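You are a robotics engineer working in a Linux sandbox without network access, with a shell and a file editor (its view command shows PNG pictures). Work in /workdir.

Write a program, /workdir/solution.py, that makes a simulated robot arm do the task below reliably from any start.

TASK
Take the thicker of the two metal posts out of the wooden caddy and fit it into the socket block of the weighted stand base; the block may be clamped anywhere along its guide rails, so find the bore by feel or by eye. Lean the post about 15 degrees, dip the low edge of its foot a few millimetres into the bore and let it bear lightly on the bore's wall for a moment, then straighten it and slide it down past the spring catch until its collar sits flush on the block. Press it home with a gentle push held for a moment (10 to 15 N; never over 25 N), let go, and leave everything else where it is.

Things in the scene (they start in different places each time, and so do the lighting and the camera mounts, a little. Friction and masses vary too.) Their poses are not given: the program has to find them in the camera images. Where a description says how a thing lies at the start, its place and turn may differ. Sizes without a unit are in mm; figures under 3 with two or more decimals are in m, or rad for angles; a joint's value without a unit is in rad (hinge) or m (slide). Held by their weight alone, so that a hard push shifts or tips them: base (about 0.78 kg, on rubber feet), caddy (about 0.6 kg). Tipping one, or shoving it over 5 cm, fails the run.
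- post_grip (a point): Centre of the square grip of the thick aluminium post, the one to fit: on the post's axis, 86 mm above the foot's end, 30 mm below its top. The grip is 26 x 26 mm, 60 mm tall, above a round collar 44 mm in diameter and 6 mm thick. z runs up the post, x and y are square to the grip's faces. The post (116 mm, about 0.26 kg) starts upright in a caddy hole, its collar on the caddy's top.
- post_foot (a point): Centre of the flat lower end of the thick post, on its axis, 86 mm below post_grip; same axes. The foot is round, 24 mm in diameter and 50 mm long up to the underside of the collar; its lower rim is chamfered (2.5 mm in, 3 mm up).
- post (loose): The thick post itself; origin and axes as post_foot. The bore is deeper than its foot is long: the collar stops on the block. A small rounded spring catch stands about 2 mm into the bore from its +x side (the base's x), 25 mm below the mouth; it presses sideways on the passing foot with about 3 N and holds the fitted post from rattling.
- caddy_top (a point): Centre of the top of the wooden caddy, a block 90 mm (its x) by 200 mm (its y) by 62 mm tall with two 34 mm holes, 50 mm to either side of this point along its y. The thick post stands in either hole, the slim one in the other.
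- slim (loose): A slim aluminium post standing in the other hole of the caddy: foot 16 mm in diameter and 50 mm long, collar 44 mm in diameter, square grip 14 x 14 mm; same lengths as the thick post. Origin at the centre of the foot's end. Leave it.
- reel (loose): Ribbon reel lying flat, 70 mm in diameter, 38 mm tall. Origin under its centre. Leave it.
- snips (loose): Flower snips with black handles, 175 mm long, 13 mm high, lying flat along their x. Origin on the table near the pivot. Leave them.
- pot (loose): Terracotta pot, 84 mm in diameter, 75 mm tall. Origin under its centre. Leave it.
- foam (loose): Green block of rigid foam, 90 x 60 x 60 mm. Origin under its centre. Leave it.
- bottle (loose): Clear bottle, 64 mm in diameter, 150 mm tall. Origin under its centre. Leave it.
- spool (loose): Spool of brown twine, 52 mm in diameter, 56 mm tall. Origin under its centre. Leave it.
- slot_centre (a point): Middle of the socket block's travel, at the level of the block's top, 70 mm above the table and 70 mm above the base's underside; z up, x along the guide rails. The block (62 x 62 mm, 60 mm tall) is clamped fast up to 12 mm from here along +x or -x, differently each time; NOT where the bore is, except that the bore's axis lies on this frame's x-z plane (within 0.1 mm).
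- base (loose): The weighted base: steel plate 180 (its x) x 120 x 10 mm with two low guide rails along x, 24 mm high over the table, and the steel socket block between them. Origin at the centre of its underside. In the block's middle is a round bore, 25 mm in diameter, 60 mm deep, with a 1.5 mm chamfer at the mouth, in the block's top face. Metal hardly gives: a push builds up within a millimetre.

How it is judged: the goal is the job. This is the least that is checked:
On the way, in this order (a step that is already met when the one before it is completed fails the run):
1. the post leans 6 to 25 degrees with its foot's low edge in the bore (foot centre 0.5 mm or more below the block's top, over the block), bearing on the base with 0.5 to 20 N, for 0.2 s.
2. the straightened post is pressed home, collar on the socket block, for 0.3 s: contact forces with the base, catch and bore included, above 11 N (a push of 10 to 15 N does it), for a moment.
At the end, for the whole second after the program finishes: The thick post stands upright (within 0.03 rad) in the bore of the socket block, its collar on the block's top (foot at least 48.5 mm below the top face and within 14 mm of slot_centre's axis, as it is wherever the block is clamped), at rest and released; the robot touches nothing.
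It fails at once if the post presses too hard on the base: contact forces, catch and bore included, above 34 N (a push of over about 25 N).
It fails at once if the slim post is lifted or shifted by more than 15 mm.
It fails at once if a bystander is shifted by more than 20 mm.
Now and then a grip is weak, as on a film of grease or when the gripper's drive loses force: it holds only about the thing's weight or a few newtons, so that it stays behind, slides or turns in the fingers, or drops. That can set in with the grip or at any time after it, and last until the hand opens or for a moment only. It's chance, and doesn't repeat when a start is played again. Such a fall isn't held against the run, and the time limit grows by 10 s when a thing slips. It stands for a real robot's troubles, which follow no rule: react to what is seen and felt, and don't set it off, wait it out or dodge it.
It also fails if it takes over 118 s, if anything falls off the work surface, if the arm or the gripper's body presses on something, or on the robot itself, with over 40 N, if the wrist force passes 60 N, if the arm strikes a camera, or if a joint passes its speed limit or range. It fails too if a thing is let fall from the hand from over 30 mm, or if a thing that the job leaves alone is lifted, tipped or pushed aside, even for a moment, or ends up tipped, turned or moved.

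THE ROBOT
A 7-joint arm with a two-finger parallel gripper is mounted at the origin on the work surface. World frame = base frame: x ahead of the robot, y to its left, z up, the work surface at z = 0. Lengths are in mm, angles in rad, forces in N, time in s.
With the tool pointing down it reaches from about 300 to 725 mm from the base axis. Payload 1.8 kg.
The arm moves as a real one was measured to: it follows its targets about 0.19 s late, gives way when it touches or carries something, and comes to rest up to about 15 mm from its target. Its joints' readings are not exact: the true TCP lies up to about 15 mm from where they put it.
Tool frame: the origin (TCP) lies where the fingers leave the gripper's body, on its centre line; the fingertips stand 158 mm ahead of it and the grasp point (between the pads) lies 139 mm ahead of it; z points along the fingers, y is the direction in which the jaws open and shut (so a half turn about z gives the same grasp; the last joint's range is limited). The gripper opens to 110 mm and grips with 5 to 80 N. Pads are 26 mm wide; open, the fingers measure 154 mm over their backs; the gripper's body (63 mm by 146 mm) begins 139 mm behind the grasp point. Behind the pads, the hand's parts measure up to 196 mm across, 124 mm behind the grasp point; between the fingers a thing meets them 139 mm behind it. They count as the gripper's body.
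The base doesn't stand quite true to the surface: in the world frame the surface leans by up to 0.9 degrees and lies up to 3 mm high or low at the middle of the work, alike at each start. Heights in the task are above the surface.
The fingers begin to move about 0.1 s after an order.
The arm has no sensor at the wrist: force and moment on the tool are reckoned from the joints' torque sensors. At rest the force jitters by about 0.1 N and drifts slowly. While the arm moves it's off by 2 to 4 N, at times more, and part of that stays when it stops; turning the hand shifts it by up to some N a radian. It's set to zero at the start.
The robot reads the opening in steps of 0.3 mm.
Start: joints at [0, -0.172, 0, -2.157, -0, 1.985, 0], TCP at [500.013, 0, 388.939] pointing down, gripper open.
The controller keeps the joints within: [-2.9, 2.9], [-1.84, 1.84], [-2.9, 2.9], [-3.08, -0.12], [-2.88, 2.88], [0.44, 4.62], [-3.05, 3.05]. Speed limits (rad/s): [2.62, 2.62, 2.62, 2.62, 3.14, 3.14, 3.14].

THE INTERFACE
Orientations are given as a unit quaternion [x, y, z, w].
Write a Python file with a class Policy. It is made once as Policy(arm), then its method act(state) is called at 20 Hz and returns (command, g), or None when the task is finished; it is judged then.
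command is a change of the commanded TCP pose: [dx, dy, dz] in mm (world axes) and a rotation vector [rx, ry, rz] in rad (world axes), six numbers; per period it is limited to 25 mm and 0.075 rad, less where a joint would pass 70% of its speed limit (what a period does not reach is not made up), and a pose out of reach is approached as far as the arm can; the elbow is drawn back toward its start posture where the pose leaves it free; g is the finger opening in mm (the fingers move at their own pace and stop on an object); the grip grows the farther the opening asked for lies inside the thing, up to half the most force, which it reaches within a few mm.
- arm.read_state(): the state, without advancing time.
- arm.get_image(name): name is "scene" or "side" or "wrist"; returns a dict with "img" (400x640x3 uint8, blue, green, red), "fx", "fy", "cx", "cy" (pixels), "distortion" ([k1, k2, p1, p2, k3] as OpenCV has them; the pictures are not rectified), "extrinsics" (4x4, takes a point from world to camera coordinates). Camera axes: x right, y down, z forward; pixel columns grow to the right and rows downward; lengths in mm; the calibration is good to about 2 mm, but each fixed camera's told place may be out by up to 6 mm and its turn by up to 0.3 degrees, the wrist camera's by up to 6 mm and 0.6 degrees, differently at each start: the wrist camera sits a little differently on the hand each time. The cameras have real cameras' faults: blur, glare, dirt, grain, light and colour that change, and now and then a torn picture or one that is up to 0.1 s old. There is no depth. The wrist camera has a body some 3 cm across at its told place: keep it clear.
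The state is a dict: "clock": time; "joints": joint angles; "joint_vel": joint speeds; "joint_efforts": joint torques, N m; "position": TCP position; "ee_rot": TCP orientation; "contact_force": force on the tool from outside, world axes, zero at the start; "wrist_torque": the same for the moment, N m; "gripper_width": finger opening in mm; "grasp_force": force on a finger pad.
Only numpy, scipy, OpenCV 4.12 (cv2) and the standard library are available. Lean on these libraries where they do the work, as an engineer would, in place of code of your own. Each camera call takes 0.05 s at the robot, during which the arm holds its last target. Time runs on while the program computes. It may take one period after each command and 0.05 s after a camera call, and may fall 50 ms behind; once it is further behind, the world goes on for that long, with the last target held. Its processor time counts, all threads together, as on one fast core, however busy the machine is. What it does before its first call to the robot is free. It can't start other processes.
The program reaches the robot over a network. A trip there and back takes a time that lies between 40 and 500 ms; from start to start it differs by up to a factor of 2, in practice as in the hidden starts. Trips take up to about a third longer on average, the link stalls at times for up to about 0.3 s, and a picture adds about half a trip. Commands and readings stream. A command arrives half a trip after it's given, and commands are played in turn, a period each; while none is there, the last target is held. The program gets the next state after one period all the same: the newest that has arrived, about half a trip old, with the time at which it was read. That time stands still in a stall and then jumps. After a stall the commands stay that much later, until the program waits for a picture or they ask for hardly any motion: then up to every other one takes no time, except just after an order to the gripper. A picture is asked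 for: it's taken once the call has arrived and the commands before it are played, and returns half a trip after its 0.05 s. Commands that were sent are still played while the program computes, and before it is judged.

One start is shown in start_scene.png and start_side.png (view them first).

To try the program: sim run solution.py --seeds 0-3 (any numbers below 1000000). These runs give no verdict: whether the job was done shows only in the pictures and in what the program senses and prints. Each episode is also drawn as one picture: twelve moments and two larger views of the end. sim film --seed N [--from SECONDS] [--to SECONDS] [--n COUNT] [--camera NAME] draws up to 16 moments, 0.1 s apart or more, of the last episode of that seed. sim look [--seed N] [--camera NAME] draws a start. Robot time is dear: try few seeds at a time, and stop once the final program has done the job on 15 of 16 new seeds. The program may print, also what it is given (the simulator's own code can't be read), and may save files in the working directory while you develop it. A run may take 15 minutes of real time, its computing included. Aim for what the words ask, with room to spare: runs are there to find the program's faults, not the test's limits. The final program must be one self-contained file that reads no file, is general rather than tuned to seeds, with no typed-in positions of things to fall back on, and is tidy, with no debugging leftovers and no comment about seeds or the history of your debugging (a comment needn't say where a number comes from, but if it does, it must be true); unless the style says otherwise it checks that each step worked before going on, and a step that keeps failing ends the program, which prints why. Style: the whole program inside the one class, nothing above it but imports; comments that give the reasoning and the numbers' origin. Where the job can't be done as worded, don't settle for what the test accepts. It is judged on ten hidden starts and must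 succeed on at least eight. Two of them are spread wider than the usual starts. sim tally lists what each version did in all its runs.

```bash
cd /workdir; ls -la; sim --help; nproc; python3 -c "import cv2,scipy,numpy;print(cv2.__version__,scipy.__version__,numpy.__version__)"
```

View /workdir/start_scene.png

View /workdir/start_side.png

```text
total 820
drwxr-xr-x  3 agent agent   4096 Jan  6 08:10 .
drwxr-xr-x 23 root  root    4096 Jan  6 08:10 ..
drwxr-xr-x  2 agent agent   4096 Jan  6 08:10 pics
-rw-r--r--  1 agent agent 486993 Jan  1  1970 start_scene.png
-rw-r--r--  1 agent agent 337029 Jan  1  1970 start_side.png
usage: sim [-h] {run,look,film,tally} ...

positional arguments:
  {run,look,film,tally}

options:
  -h, --help            show this help message and exit
4
4.12.0 1.16.1 2.3.5
```

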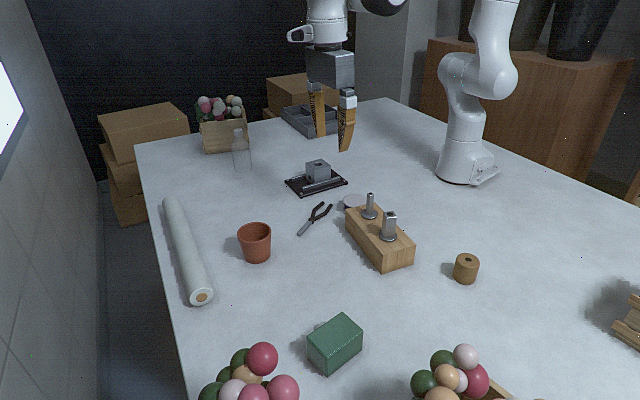

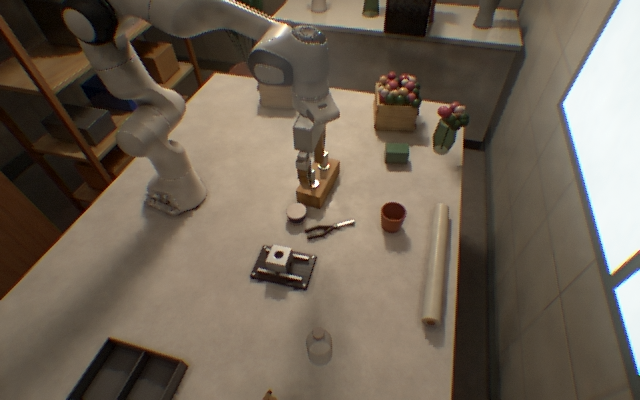

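```bash
cd /workdir; sim run --help; sim look --help; sim film --help; sim tally; ls pics; for s in 0 1 2; do sim look --seed $s --camera wrist; done
```

```text
usage: sim run [-h] [--seeds SEEDS] [--film] program

positional arguments:
  program

options:
  -h, --help     show this help message and exit
  --seeds SEEDS
  --film
usage: sim look [-h] [--seed SEED] [--camera CAMERA]

options:
  -h, --help       show this help message and exit
  --seed SEED
  --camera CAMERA
usage: sim film [-h] [--seed SEED] [--from START] [--to STOP] [--n N]
                [--camera CAMERA]

options:
  -h, --help       show this help message and exit
  --seed SEED
  --from START
  --to STOP
  --n N
  --camera CAMERA
no runs yet
picture: /workdir/pics/look_1.png
picture: /workdir/pics/look_2.png
picture: /workdir/pics/look_3.png
```

```bash
cd /workdir; for s in 1 2 3 4 5 6; do sim look --seed $s --camera scene;  sim look --seed $s --camera side; done; python3 -c "
import cv2,numpy as np
r=lambda i:cv2.imread(f'pics/look_{i}.png')
print(r(1).shape)
cv2.imwrite('a.png',np.hstack([r(1),r(2),r(3)]))
cv2.imwrite('b.png',np.vstack([np.hstack([r(i) for i in l]) for l in ([4,6,8],[5,7,9],[10,12,14],[11,13,15])]))"
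```

View /workdir/a.png

View /workdir/b.png

```text
picture: /workdir/pics/look_4.png
picture: /workdir/pics/look_5.png
picture: /workdir/pics/look_6.png
picture: /workdir/pics/look_7.png
picture: /workdir/pics/look_8.png
picture: /workdir/pics/look_9.png
picture: /workdir/pics/look_10.png
picture: /workdir/pics/look_11.png
picture: /workdir/pics/look_12.png
picture: /workdir/pics/look_13.png
picture: /workdir/pics/look_14.png
picture: /workdir/pics/look_15.png
(400, 640, 3)
```

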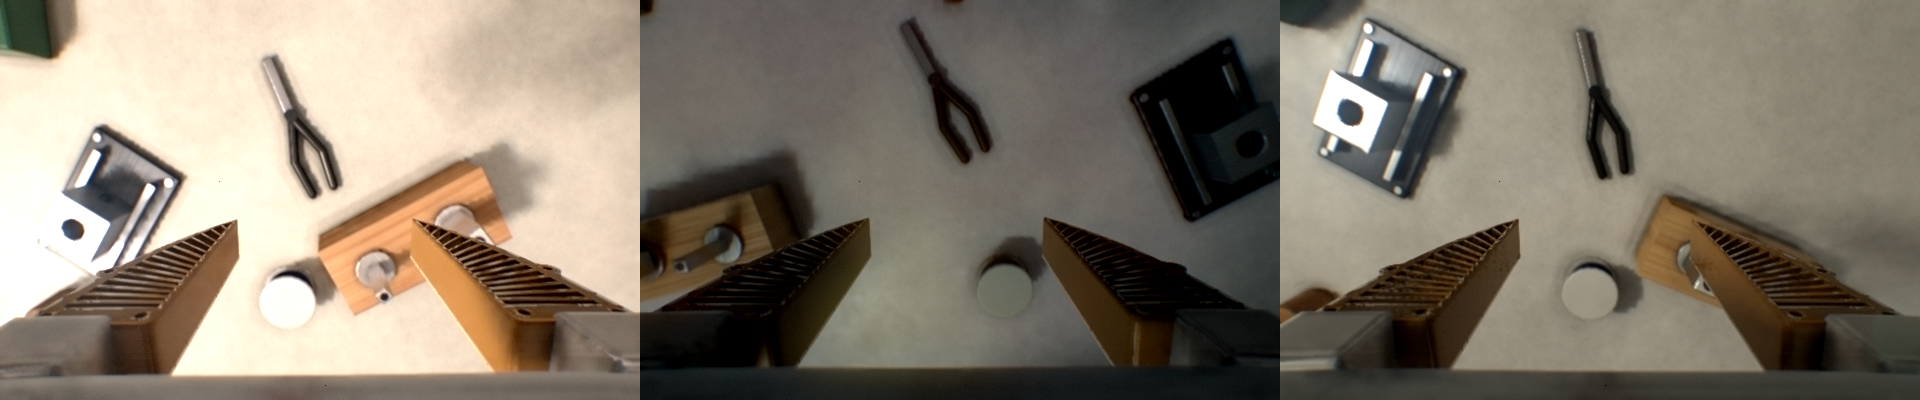

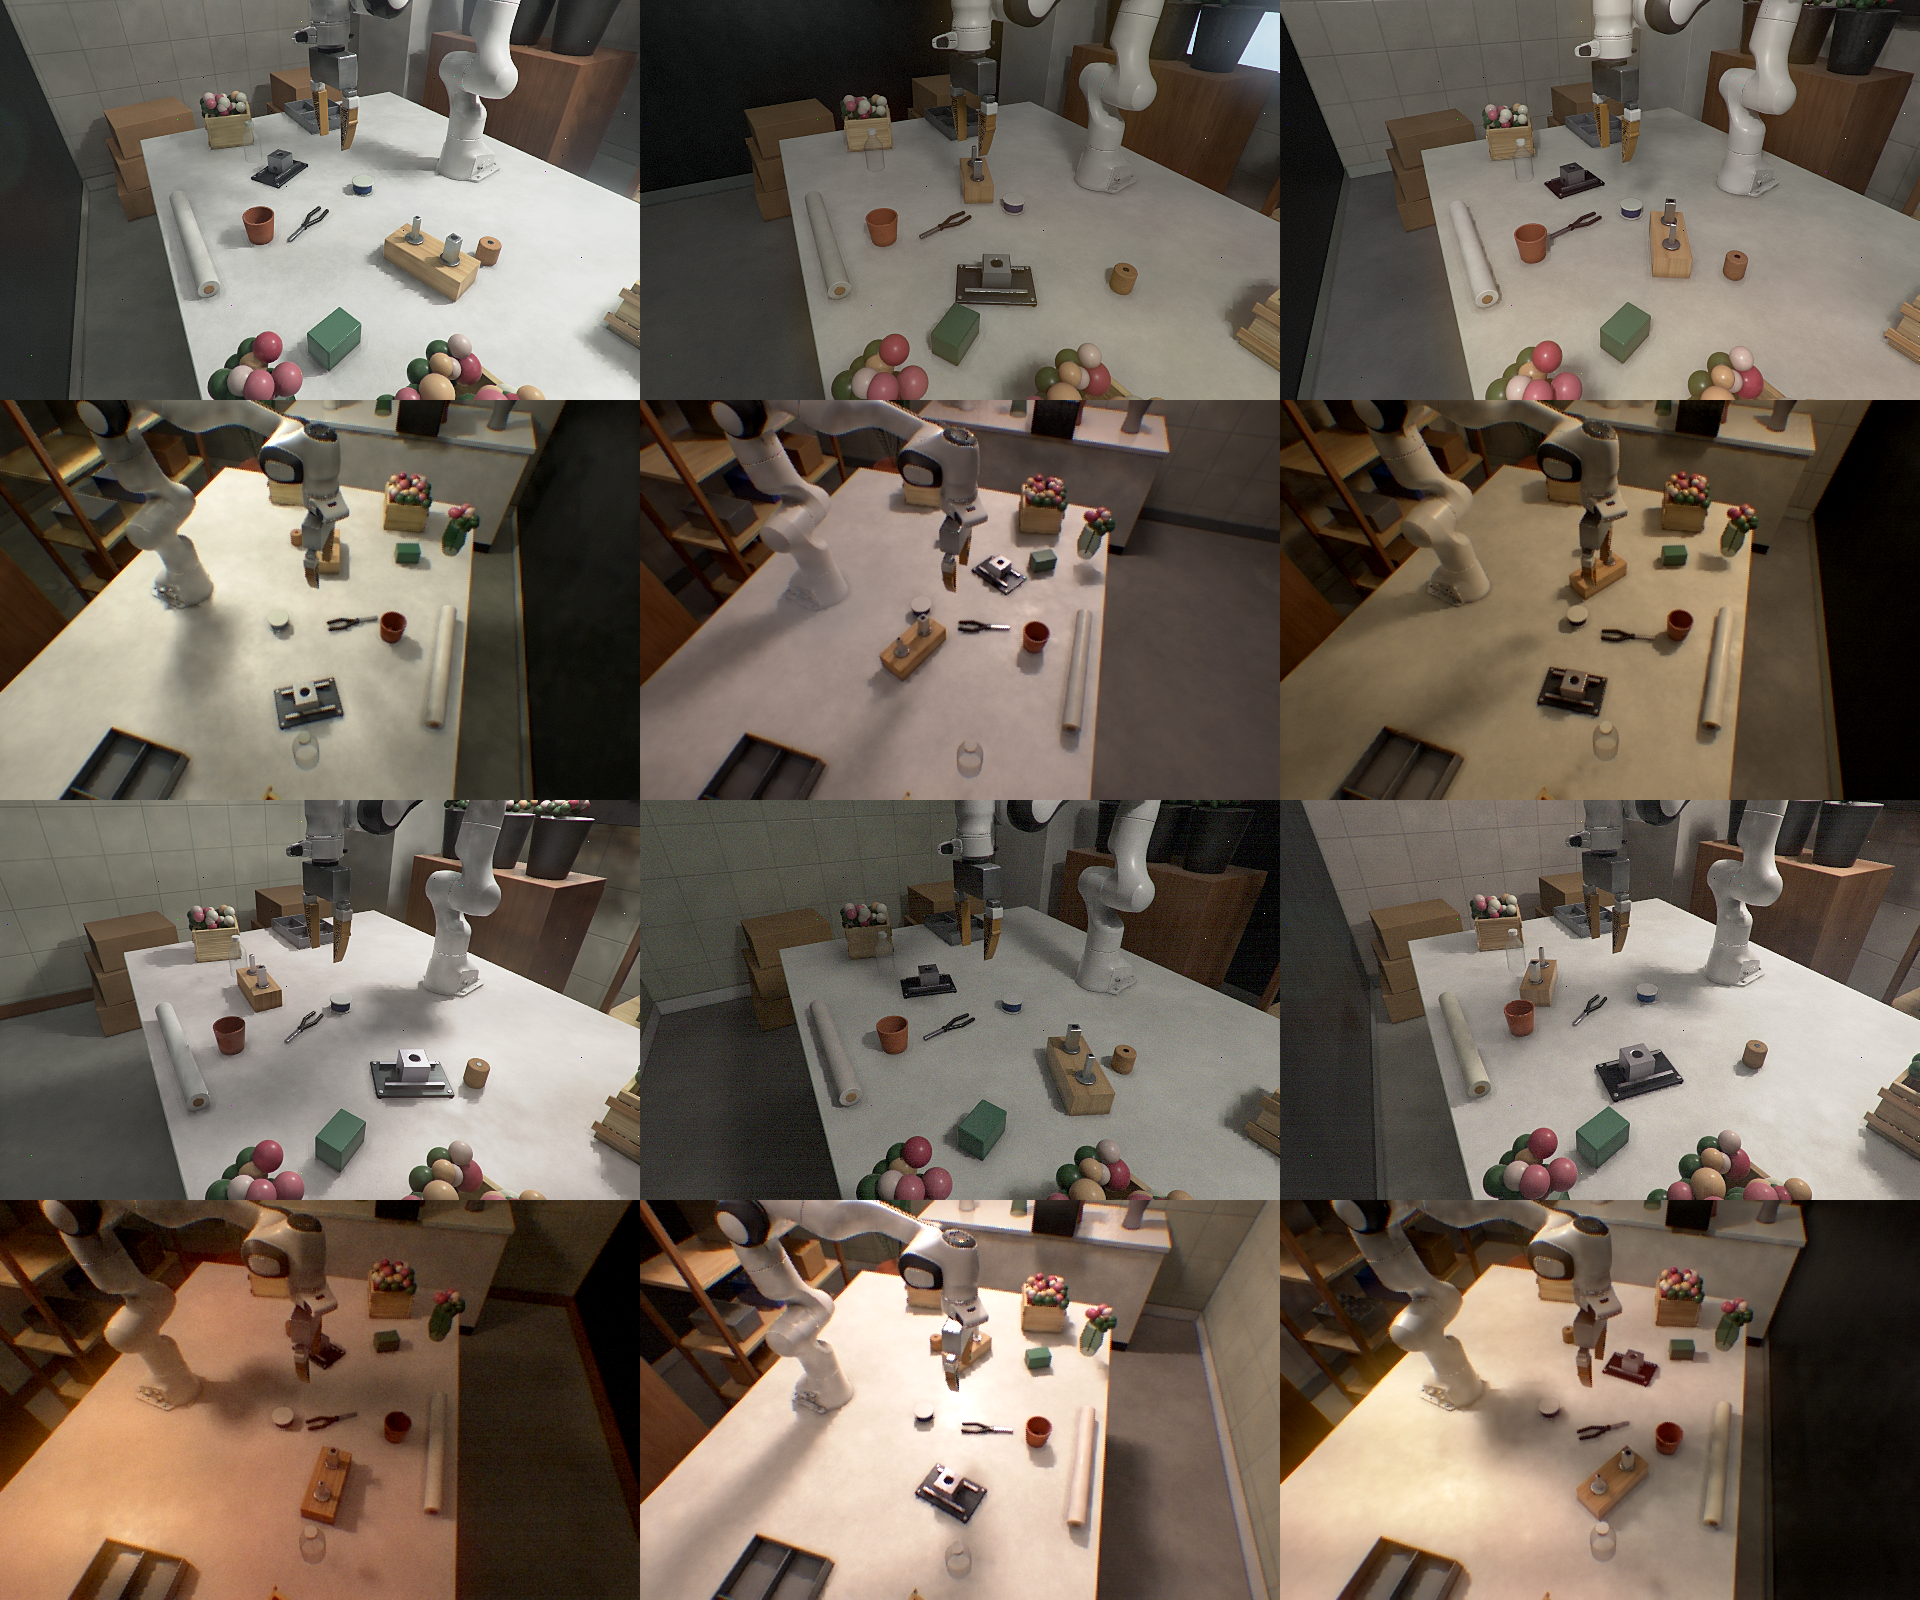

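```bash
cd /workdir; mkdir -p dev data; cat > dev/probe.py <<'E'
import numpy as np, pickle, time, os
from scipy.spatial.transform import Rotation as R
class Policy:
    def __init__(s,arm):
        s.arm=arm; s.log=[]; s.imgs=[]; s.gen=None; s.g=110
    def act(s,st):
        s.st=st
        if s.gen is None:
            s.p=np.array(st['position'],float); s.r=R.from_quat(st['ee_rot']); s.gen=s.main(); print(st)
        try: c=next(s.gen)
        except StopIteration:
            pickle.dump((s.log,s.imgs),open(f'data/probe_{int(time.time()*1000)}.pkl','wb')); return None
        s.log.append((dict(st),s.p.copy(),s.r.as_quat()))
        return c,s.g
    def move(s,p,r,T):
        n=int(T*20); p0=s.p.copy(); r0=s.r; rv=(r*r0.inv()).as_rotvec()
        for i in range(1,n+1):
            u=i/n; u=u*u*(3-2*u)
            pn=p0+(np.array(p)-p0)*u; rn=R.from_rotvec(rv*u)*r0
            c=np.r_[pn-s.p,(rn*s.r.inv()).as_rotvec()]; s.p=pn; s.r=rn
            yield c
    def wait(s,T):
        for i in range(int(T*20)): yield np.zeros(6)
    def snap(s,n):
        t0=s.arm.read_state()['clock']
        im=s.arm.get_image(n); st=s.arm.read_state(); s.imgs.append((n,im,st)); print(n,t0,st['clock'],np.round(st['position'],1),np.round(s.p,1),np.round(st['contact_force'],1))
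    def main(s):
        r0=s.r
        for n in('scene','side','wrist'): s.snap(n)
        print({k:v for k,v in s.imgs[-1][1].items() if k!='img'})
        for p in ([450,-200,450],[450,0,450],[450,200,450]):
            yield from s.move(p,r0,1.5); yield from s.wait(1); 
            for n in('wrist','scene','side'): s.snap(n)
        for p in ([450,200,340],[450,-200,340]):
            yield from s.move(p,r0,2); yield from s.wait(1); s.snap('wrist')
        for d in np.eye(3):
            for sg in (1,-1):
                p0=s.p.copy()
                for i in range(30):
                    s.p=s.p+d*sg*.25; yield np.r_[d*sg*.25,0,0,0]
                yield from s.wait(.7)
        s.g=26; yield from s.wait(1.5); s.snap('wrist')
        s.g=0; yield from s.wait(1.0); s.snap('wrist')
E
sim run dev/probe.py --seeds 0-1
```

```text
seed 0: ran (37.01 s)
  peaks (forces smoothed over 0.04 s; joint_speed as a share of its limit): {'wrist_N': 1.14, 'joint_speed': 0.19}
  printed:
    {'clock': 0.0, 'joints': array([-3.18041010e-06, -1.69653968e-01,  6.07369046e-06, -2.15617278e+00,
           -1.23453212e-07,  1.98496264e+00,  5.83990513e-06]), 'joint_vel': array([-0.00123947, -0.00071988, -0.00175214,  0.00015667,  0.00046461,
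            0.00186328,  0.00017669]), 'joint_efforts': array([  0.33081653, -27.43333321,   0.21673543,  25.15347157,
             0.76517261,   2.61981126,   0.05647583]), 'position': array([5.00275585e+02, 1.44321272e-03, 3.88150230e+02]), 'ee_rot': array([ 9.99999697e-01, -1.49242571e-06, -7.78086267e-04,  5.72596796e-07]), 'contact_force': array([0., 0., 0.]), 'wrist_torque': array([-0.00139752, -0.00090397, -0.0021021 ]), 'grasp_force': 0.0, 'gripper_width': 110.432}
    scene 0.0 0.2667 [500.3  -0.  388.2] [500.3   0.  388.2] [-0.1 -0.1 -0. ]
    side 0.2667 0.6667 [500.3  -0.  388.2] [500.3   0.  388.2] [-0.1 -0.1  0.1]
    wrist 0.6667 1.0667 [500.3  -0.  388.2] [500.3   0.  388.2] [-0.  -0.1  0. ]
    {'fx': 359.4222222222223, 'fy': 361.55555555555554, 'cx': 319.5, 'cy': 199.5, 'distortion': array([-0.06587,  0.06   ,  0.     ,  0.     ,  0.     ]), 'extrinsics': array([[ 1.11588350e-04, -9.99999954e-01, -2.82120103e-04,
             2.73205461e+00],
           [-9.78916218e-01, -1.66862101e-04,  2.04262111e-01,
             4.62326971e+02],
           [-2.04262149e-01,  2.53378673e-04, -9.78916192e-01,
             5.58234144e+02],
           [ 0.00000000e+00,  0.00000000e+00,  0.00000000e+00,
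             1.00000000e+00]])}
    wrist 3.5583 4.0 [ 449.2 -198.1  446.9] [ 450. -200.  450.] [ 0.3  1.5 -1.1]
    scene 4.0 4.45 [ 449.1 -198.2  446.9] [ 450. -200.  450.] [ 0.5  1.6 -1.1]
    side 4.45 4.9 [ 449.1 -198.2  446.9] [ 450. -200.  450.] [ 0.5  1.6 -1.1]
    wrist 7.3917 7.875 [456.8  -2.2 448.3] [450.   0. 450.] [-0.4  0.7 -1.3]
    scene 7.875 8.2417 [456.8  -2.1 448.3] [450.   0. 450.] [-0.4  0.6 -1.1]
    side 8.2417 8.5917 [456.8  -2.1 448.2] [450.   0. 450.] [-0.4  0.6 -1.2]
    wrist 11.0333 11.5333 [446.1 197.3 447.2] [450. 200. 450.] [-1.1 -0.4 -0.7]
    scene 11.5333 11.9083 [446.1 197.4 447.1] [450. 200. 450.] [-0.9 -0.4 -0.8]
    side 11.9083 12.2667 [446.1 197.4 447.1] [450. 200. 450.] [-0.9 -0.5 -0.9]
    wrist 15.2667 15.6833 [449.1 199.3 341.3] [450. 200. 340.] [-1.  -0.1  0.3]
    wrist 18.675 19.1333 [ 444.4 -198.3  338.9] [ 450. -200.  340.] [ 0.3  0.8 -0.5]
    wrist 33.8417 34.2333 [ 450.7 -201.2  341. ] [ 450. -200.  340.] [-0.4  1.  -0.8]
    wrist 35.225 35.5917 [ 450.7 -201.2  341. ] [ 450. -200.  340.] [-0.5  0.9 -0.7]
seed 1: ran (36.51 s)
  peaks (forces smoothed over 0.04 s; joint_speed as a share of its limit): {'wrist_N': 1.15, 'joint_speed': 0.19}
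  printed:
    {'clock': 0.0, 'joints': array([ 5.71663877e-07, -1.69650530e-01,  8.41089905e-07, -2.15617651e+00,
            9.36461576e-07,  1.98497256e+00, -1.57634311e-06]), 'joint_vel': array([-0.00105307, -0.00024649,  0.00067983,  0.00125942,  0.00062462,
            0.00089571,  0.00054188]), 'joint_efforts': array([  0.33207999, -27.4239319 ,   0.22125498,  25.16466279,
             0.77354718,   2.62342202,   0.05632863]), 'position': array([5.00276657e+02, 8.38706412e-04, 3.88147616e+02]), 'ee_rot': array([ 9.99999698e-01,  1.29968966e-06, -7.76710735e-04, -3.57558832e-07]), 'contact_force': array([0., 0., 0.]), 'wrist_torque': array([ 0.00207437, -0.00474607,  0.00140417]), 'grasp_force': 0.0, 'gripper_width': 110.432}
    scene 0.0 0.25 [500.3  -0.  388.2] [500.3   0.  388.1] [-0.1 -0.  -0.2]
    side 0.25 0.6167 [500.3   0.  388.1] [500.3   0.  388.1] [0.  0.  0.1]
    wrist 0.6167 0.975 [500.3   0.  388.1] [500.3   0.  388.1] [-0.1  0.  -0.1]
    {'fx': 359.4222222222223, 'fy': 361.55555555555554, 'cx': 319.5, 'cy': 199.5, 'distortion': array([-0.06587,  0.06   ,  0.     ,  0.     ,  0.     ]), 'extrinsics': array([[ 1.11920418e-04, -9.99999954e-01, -2.82134671e-04,
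             2.72879454e+00],
           [-9.78916206e-01, -1.67190159e-04,  2.04262171e-01,
             4.62325494e+02],
           [-2.04262208e-01,  2.53325094e-04, -9.78916179e-01,
             5.58238646e+02],
           [ 0.00000000e+00,  0.00000000e+00,  0.00000000e+00,
             1.00000000e+00]])}
    wrist 3.4917 3.875 [ 449.2 -198.1  447. ] [ 450. -200.  450.] [-0.1  3.4 -1.4]
    scene 3.875 4.2167 [ 449.2 -198.2  446.9] [ 450. -200.  450.] [-0.2  3.2 -1.3]
    side 4.2167 4.5417 [ 449.2 -198.2  446.9] [ 450. -200.  450.] [-0.3  3.3 -1.4]
    wrist 7.05 7.5 [456.8  -2.2 448.3] [450.   0. 450.] [-0.7  0.1  0.1]
    scene 7.5 7.8667 [456.7  -2.2 448.3] [450.   0. 450.] [-0.5 -0.   0.2]
    side 7.8667 8.25 [456.7  -2.2 448.3] [450.   0. 450.] [-0.5 -0.1  0.1]
    wrist 10.75 11.1333 [446.1 197.2 447.2] [450. 200. 450.] [ 1.7 -0.5 -0.2]
    scene 11.1333 11.5 [446.  197.4 447.1] [450. 200. 450.] [ 1.8 -0.8 -0.2]
    side 11.5 11.8833 [446.  197.4 447.1] [450. 200. 450.] [ 1.8 -0.8 -0.3]
    wrist 14.8583 15.2333 [449.1 199.3 341.3] [450. 200. 340.] [0.5 1.8 0.6]
    wrist 18.2417 18.6833 [ 444.4 -198.3  338.9] [ 450. -200.  340.] [0.1 2.  0.3]
    wrist 33.3667 33.7667 [ 450.7 -201.2  341. ] [ 450. -200.  340.] [ 0.7  1.1 -1. ]
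    wrist 34.7333 35.1167 [ 450.7 -201.2  341. ] [ 450. -200.  340.] [ 0.6  0.9 -1.1]
seed 0 drawn, picture: /workdir/pics/film_2_0.png
seed 1 drawn, picture: /workdir/pics/film_2_1.png
2 run
```

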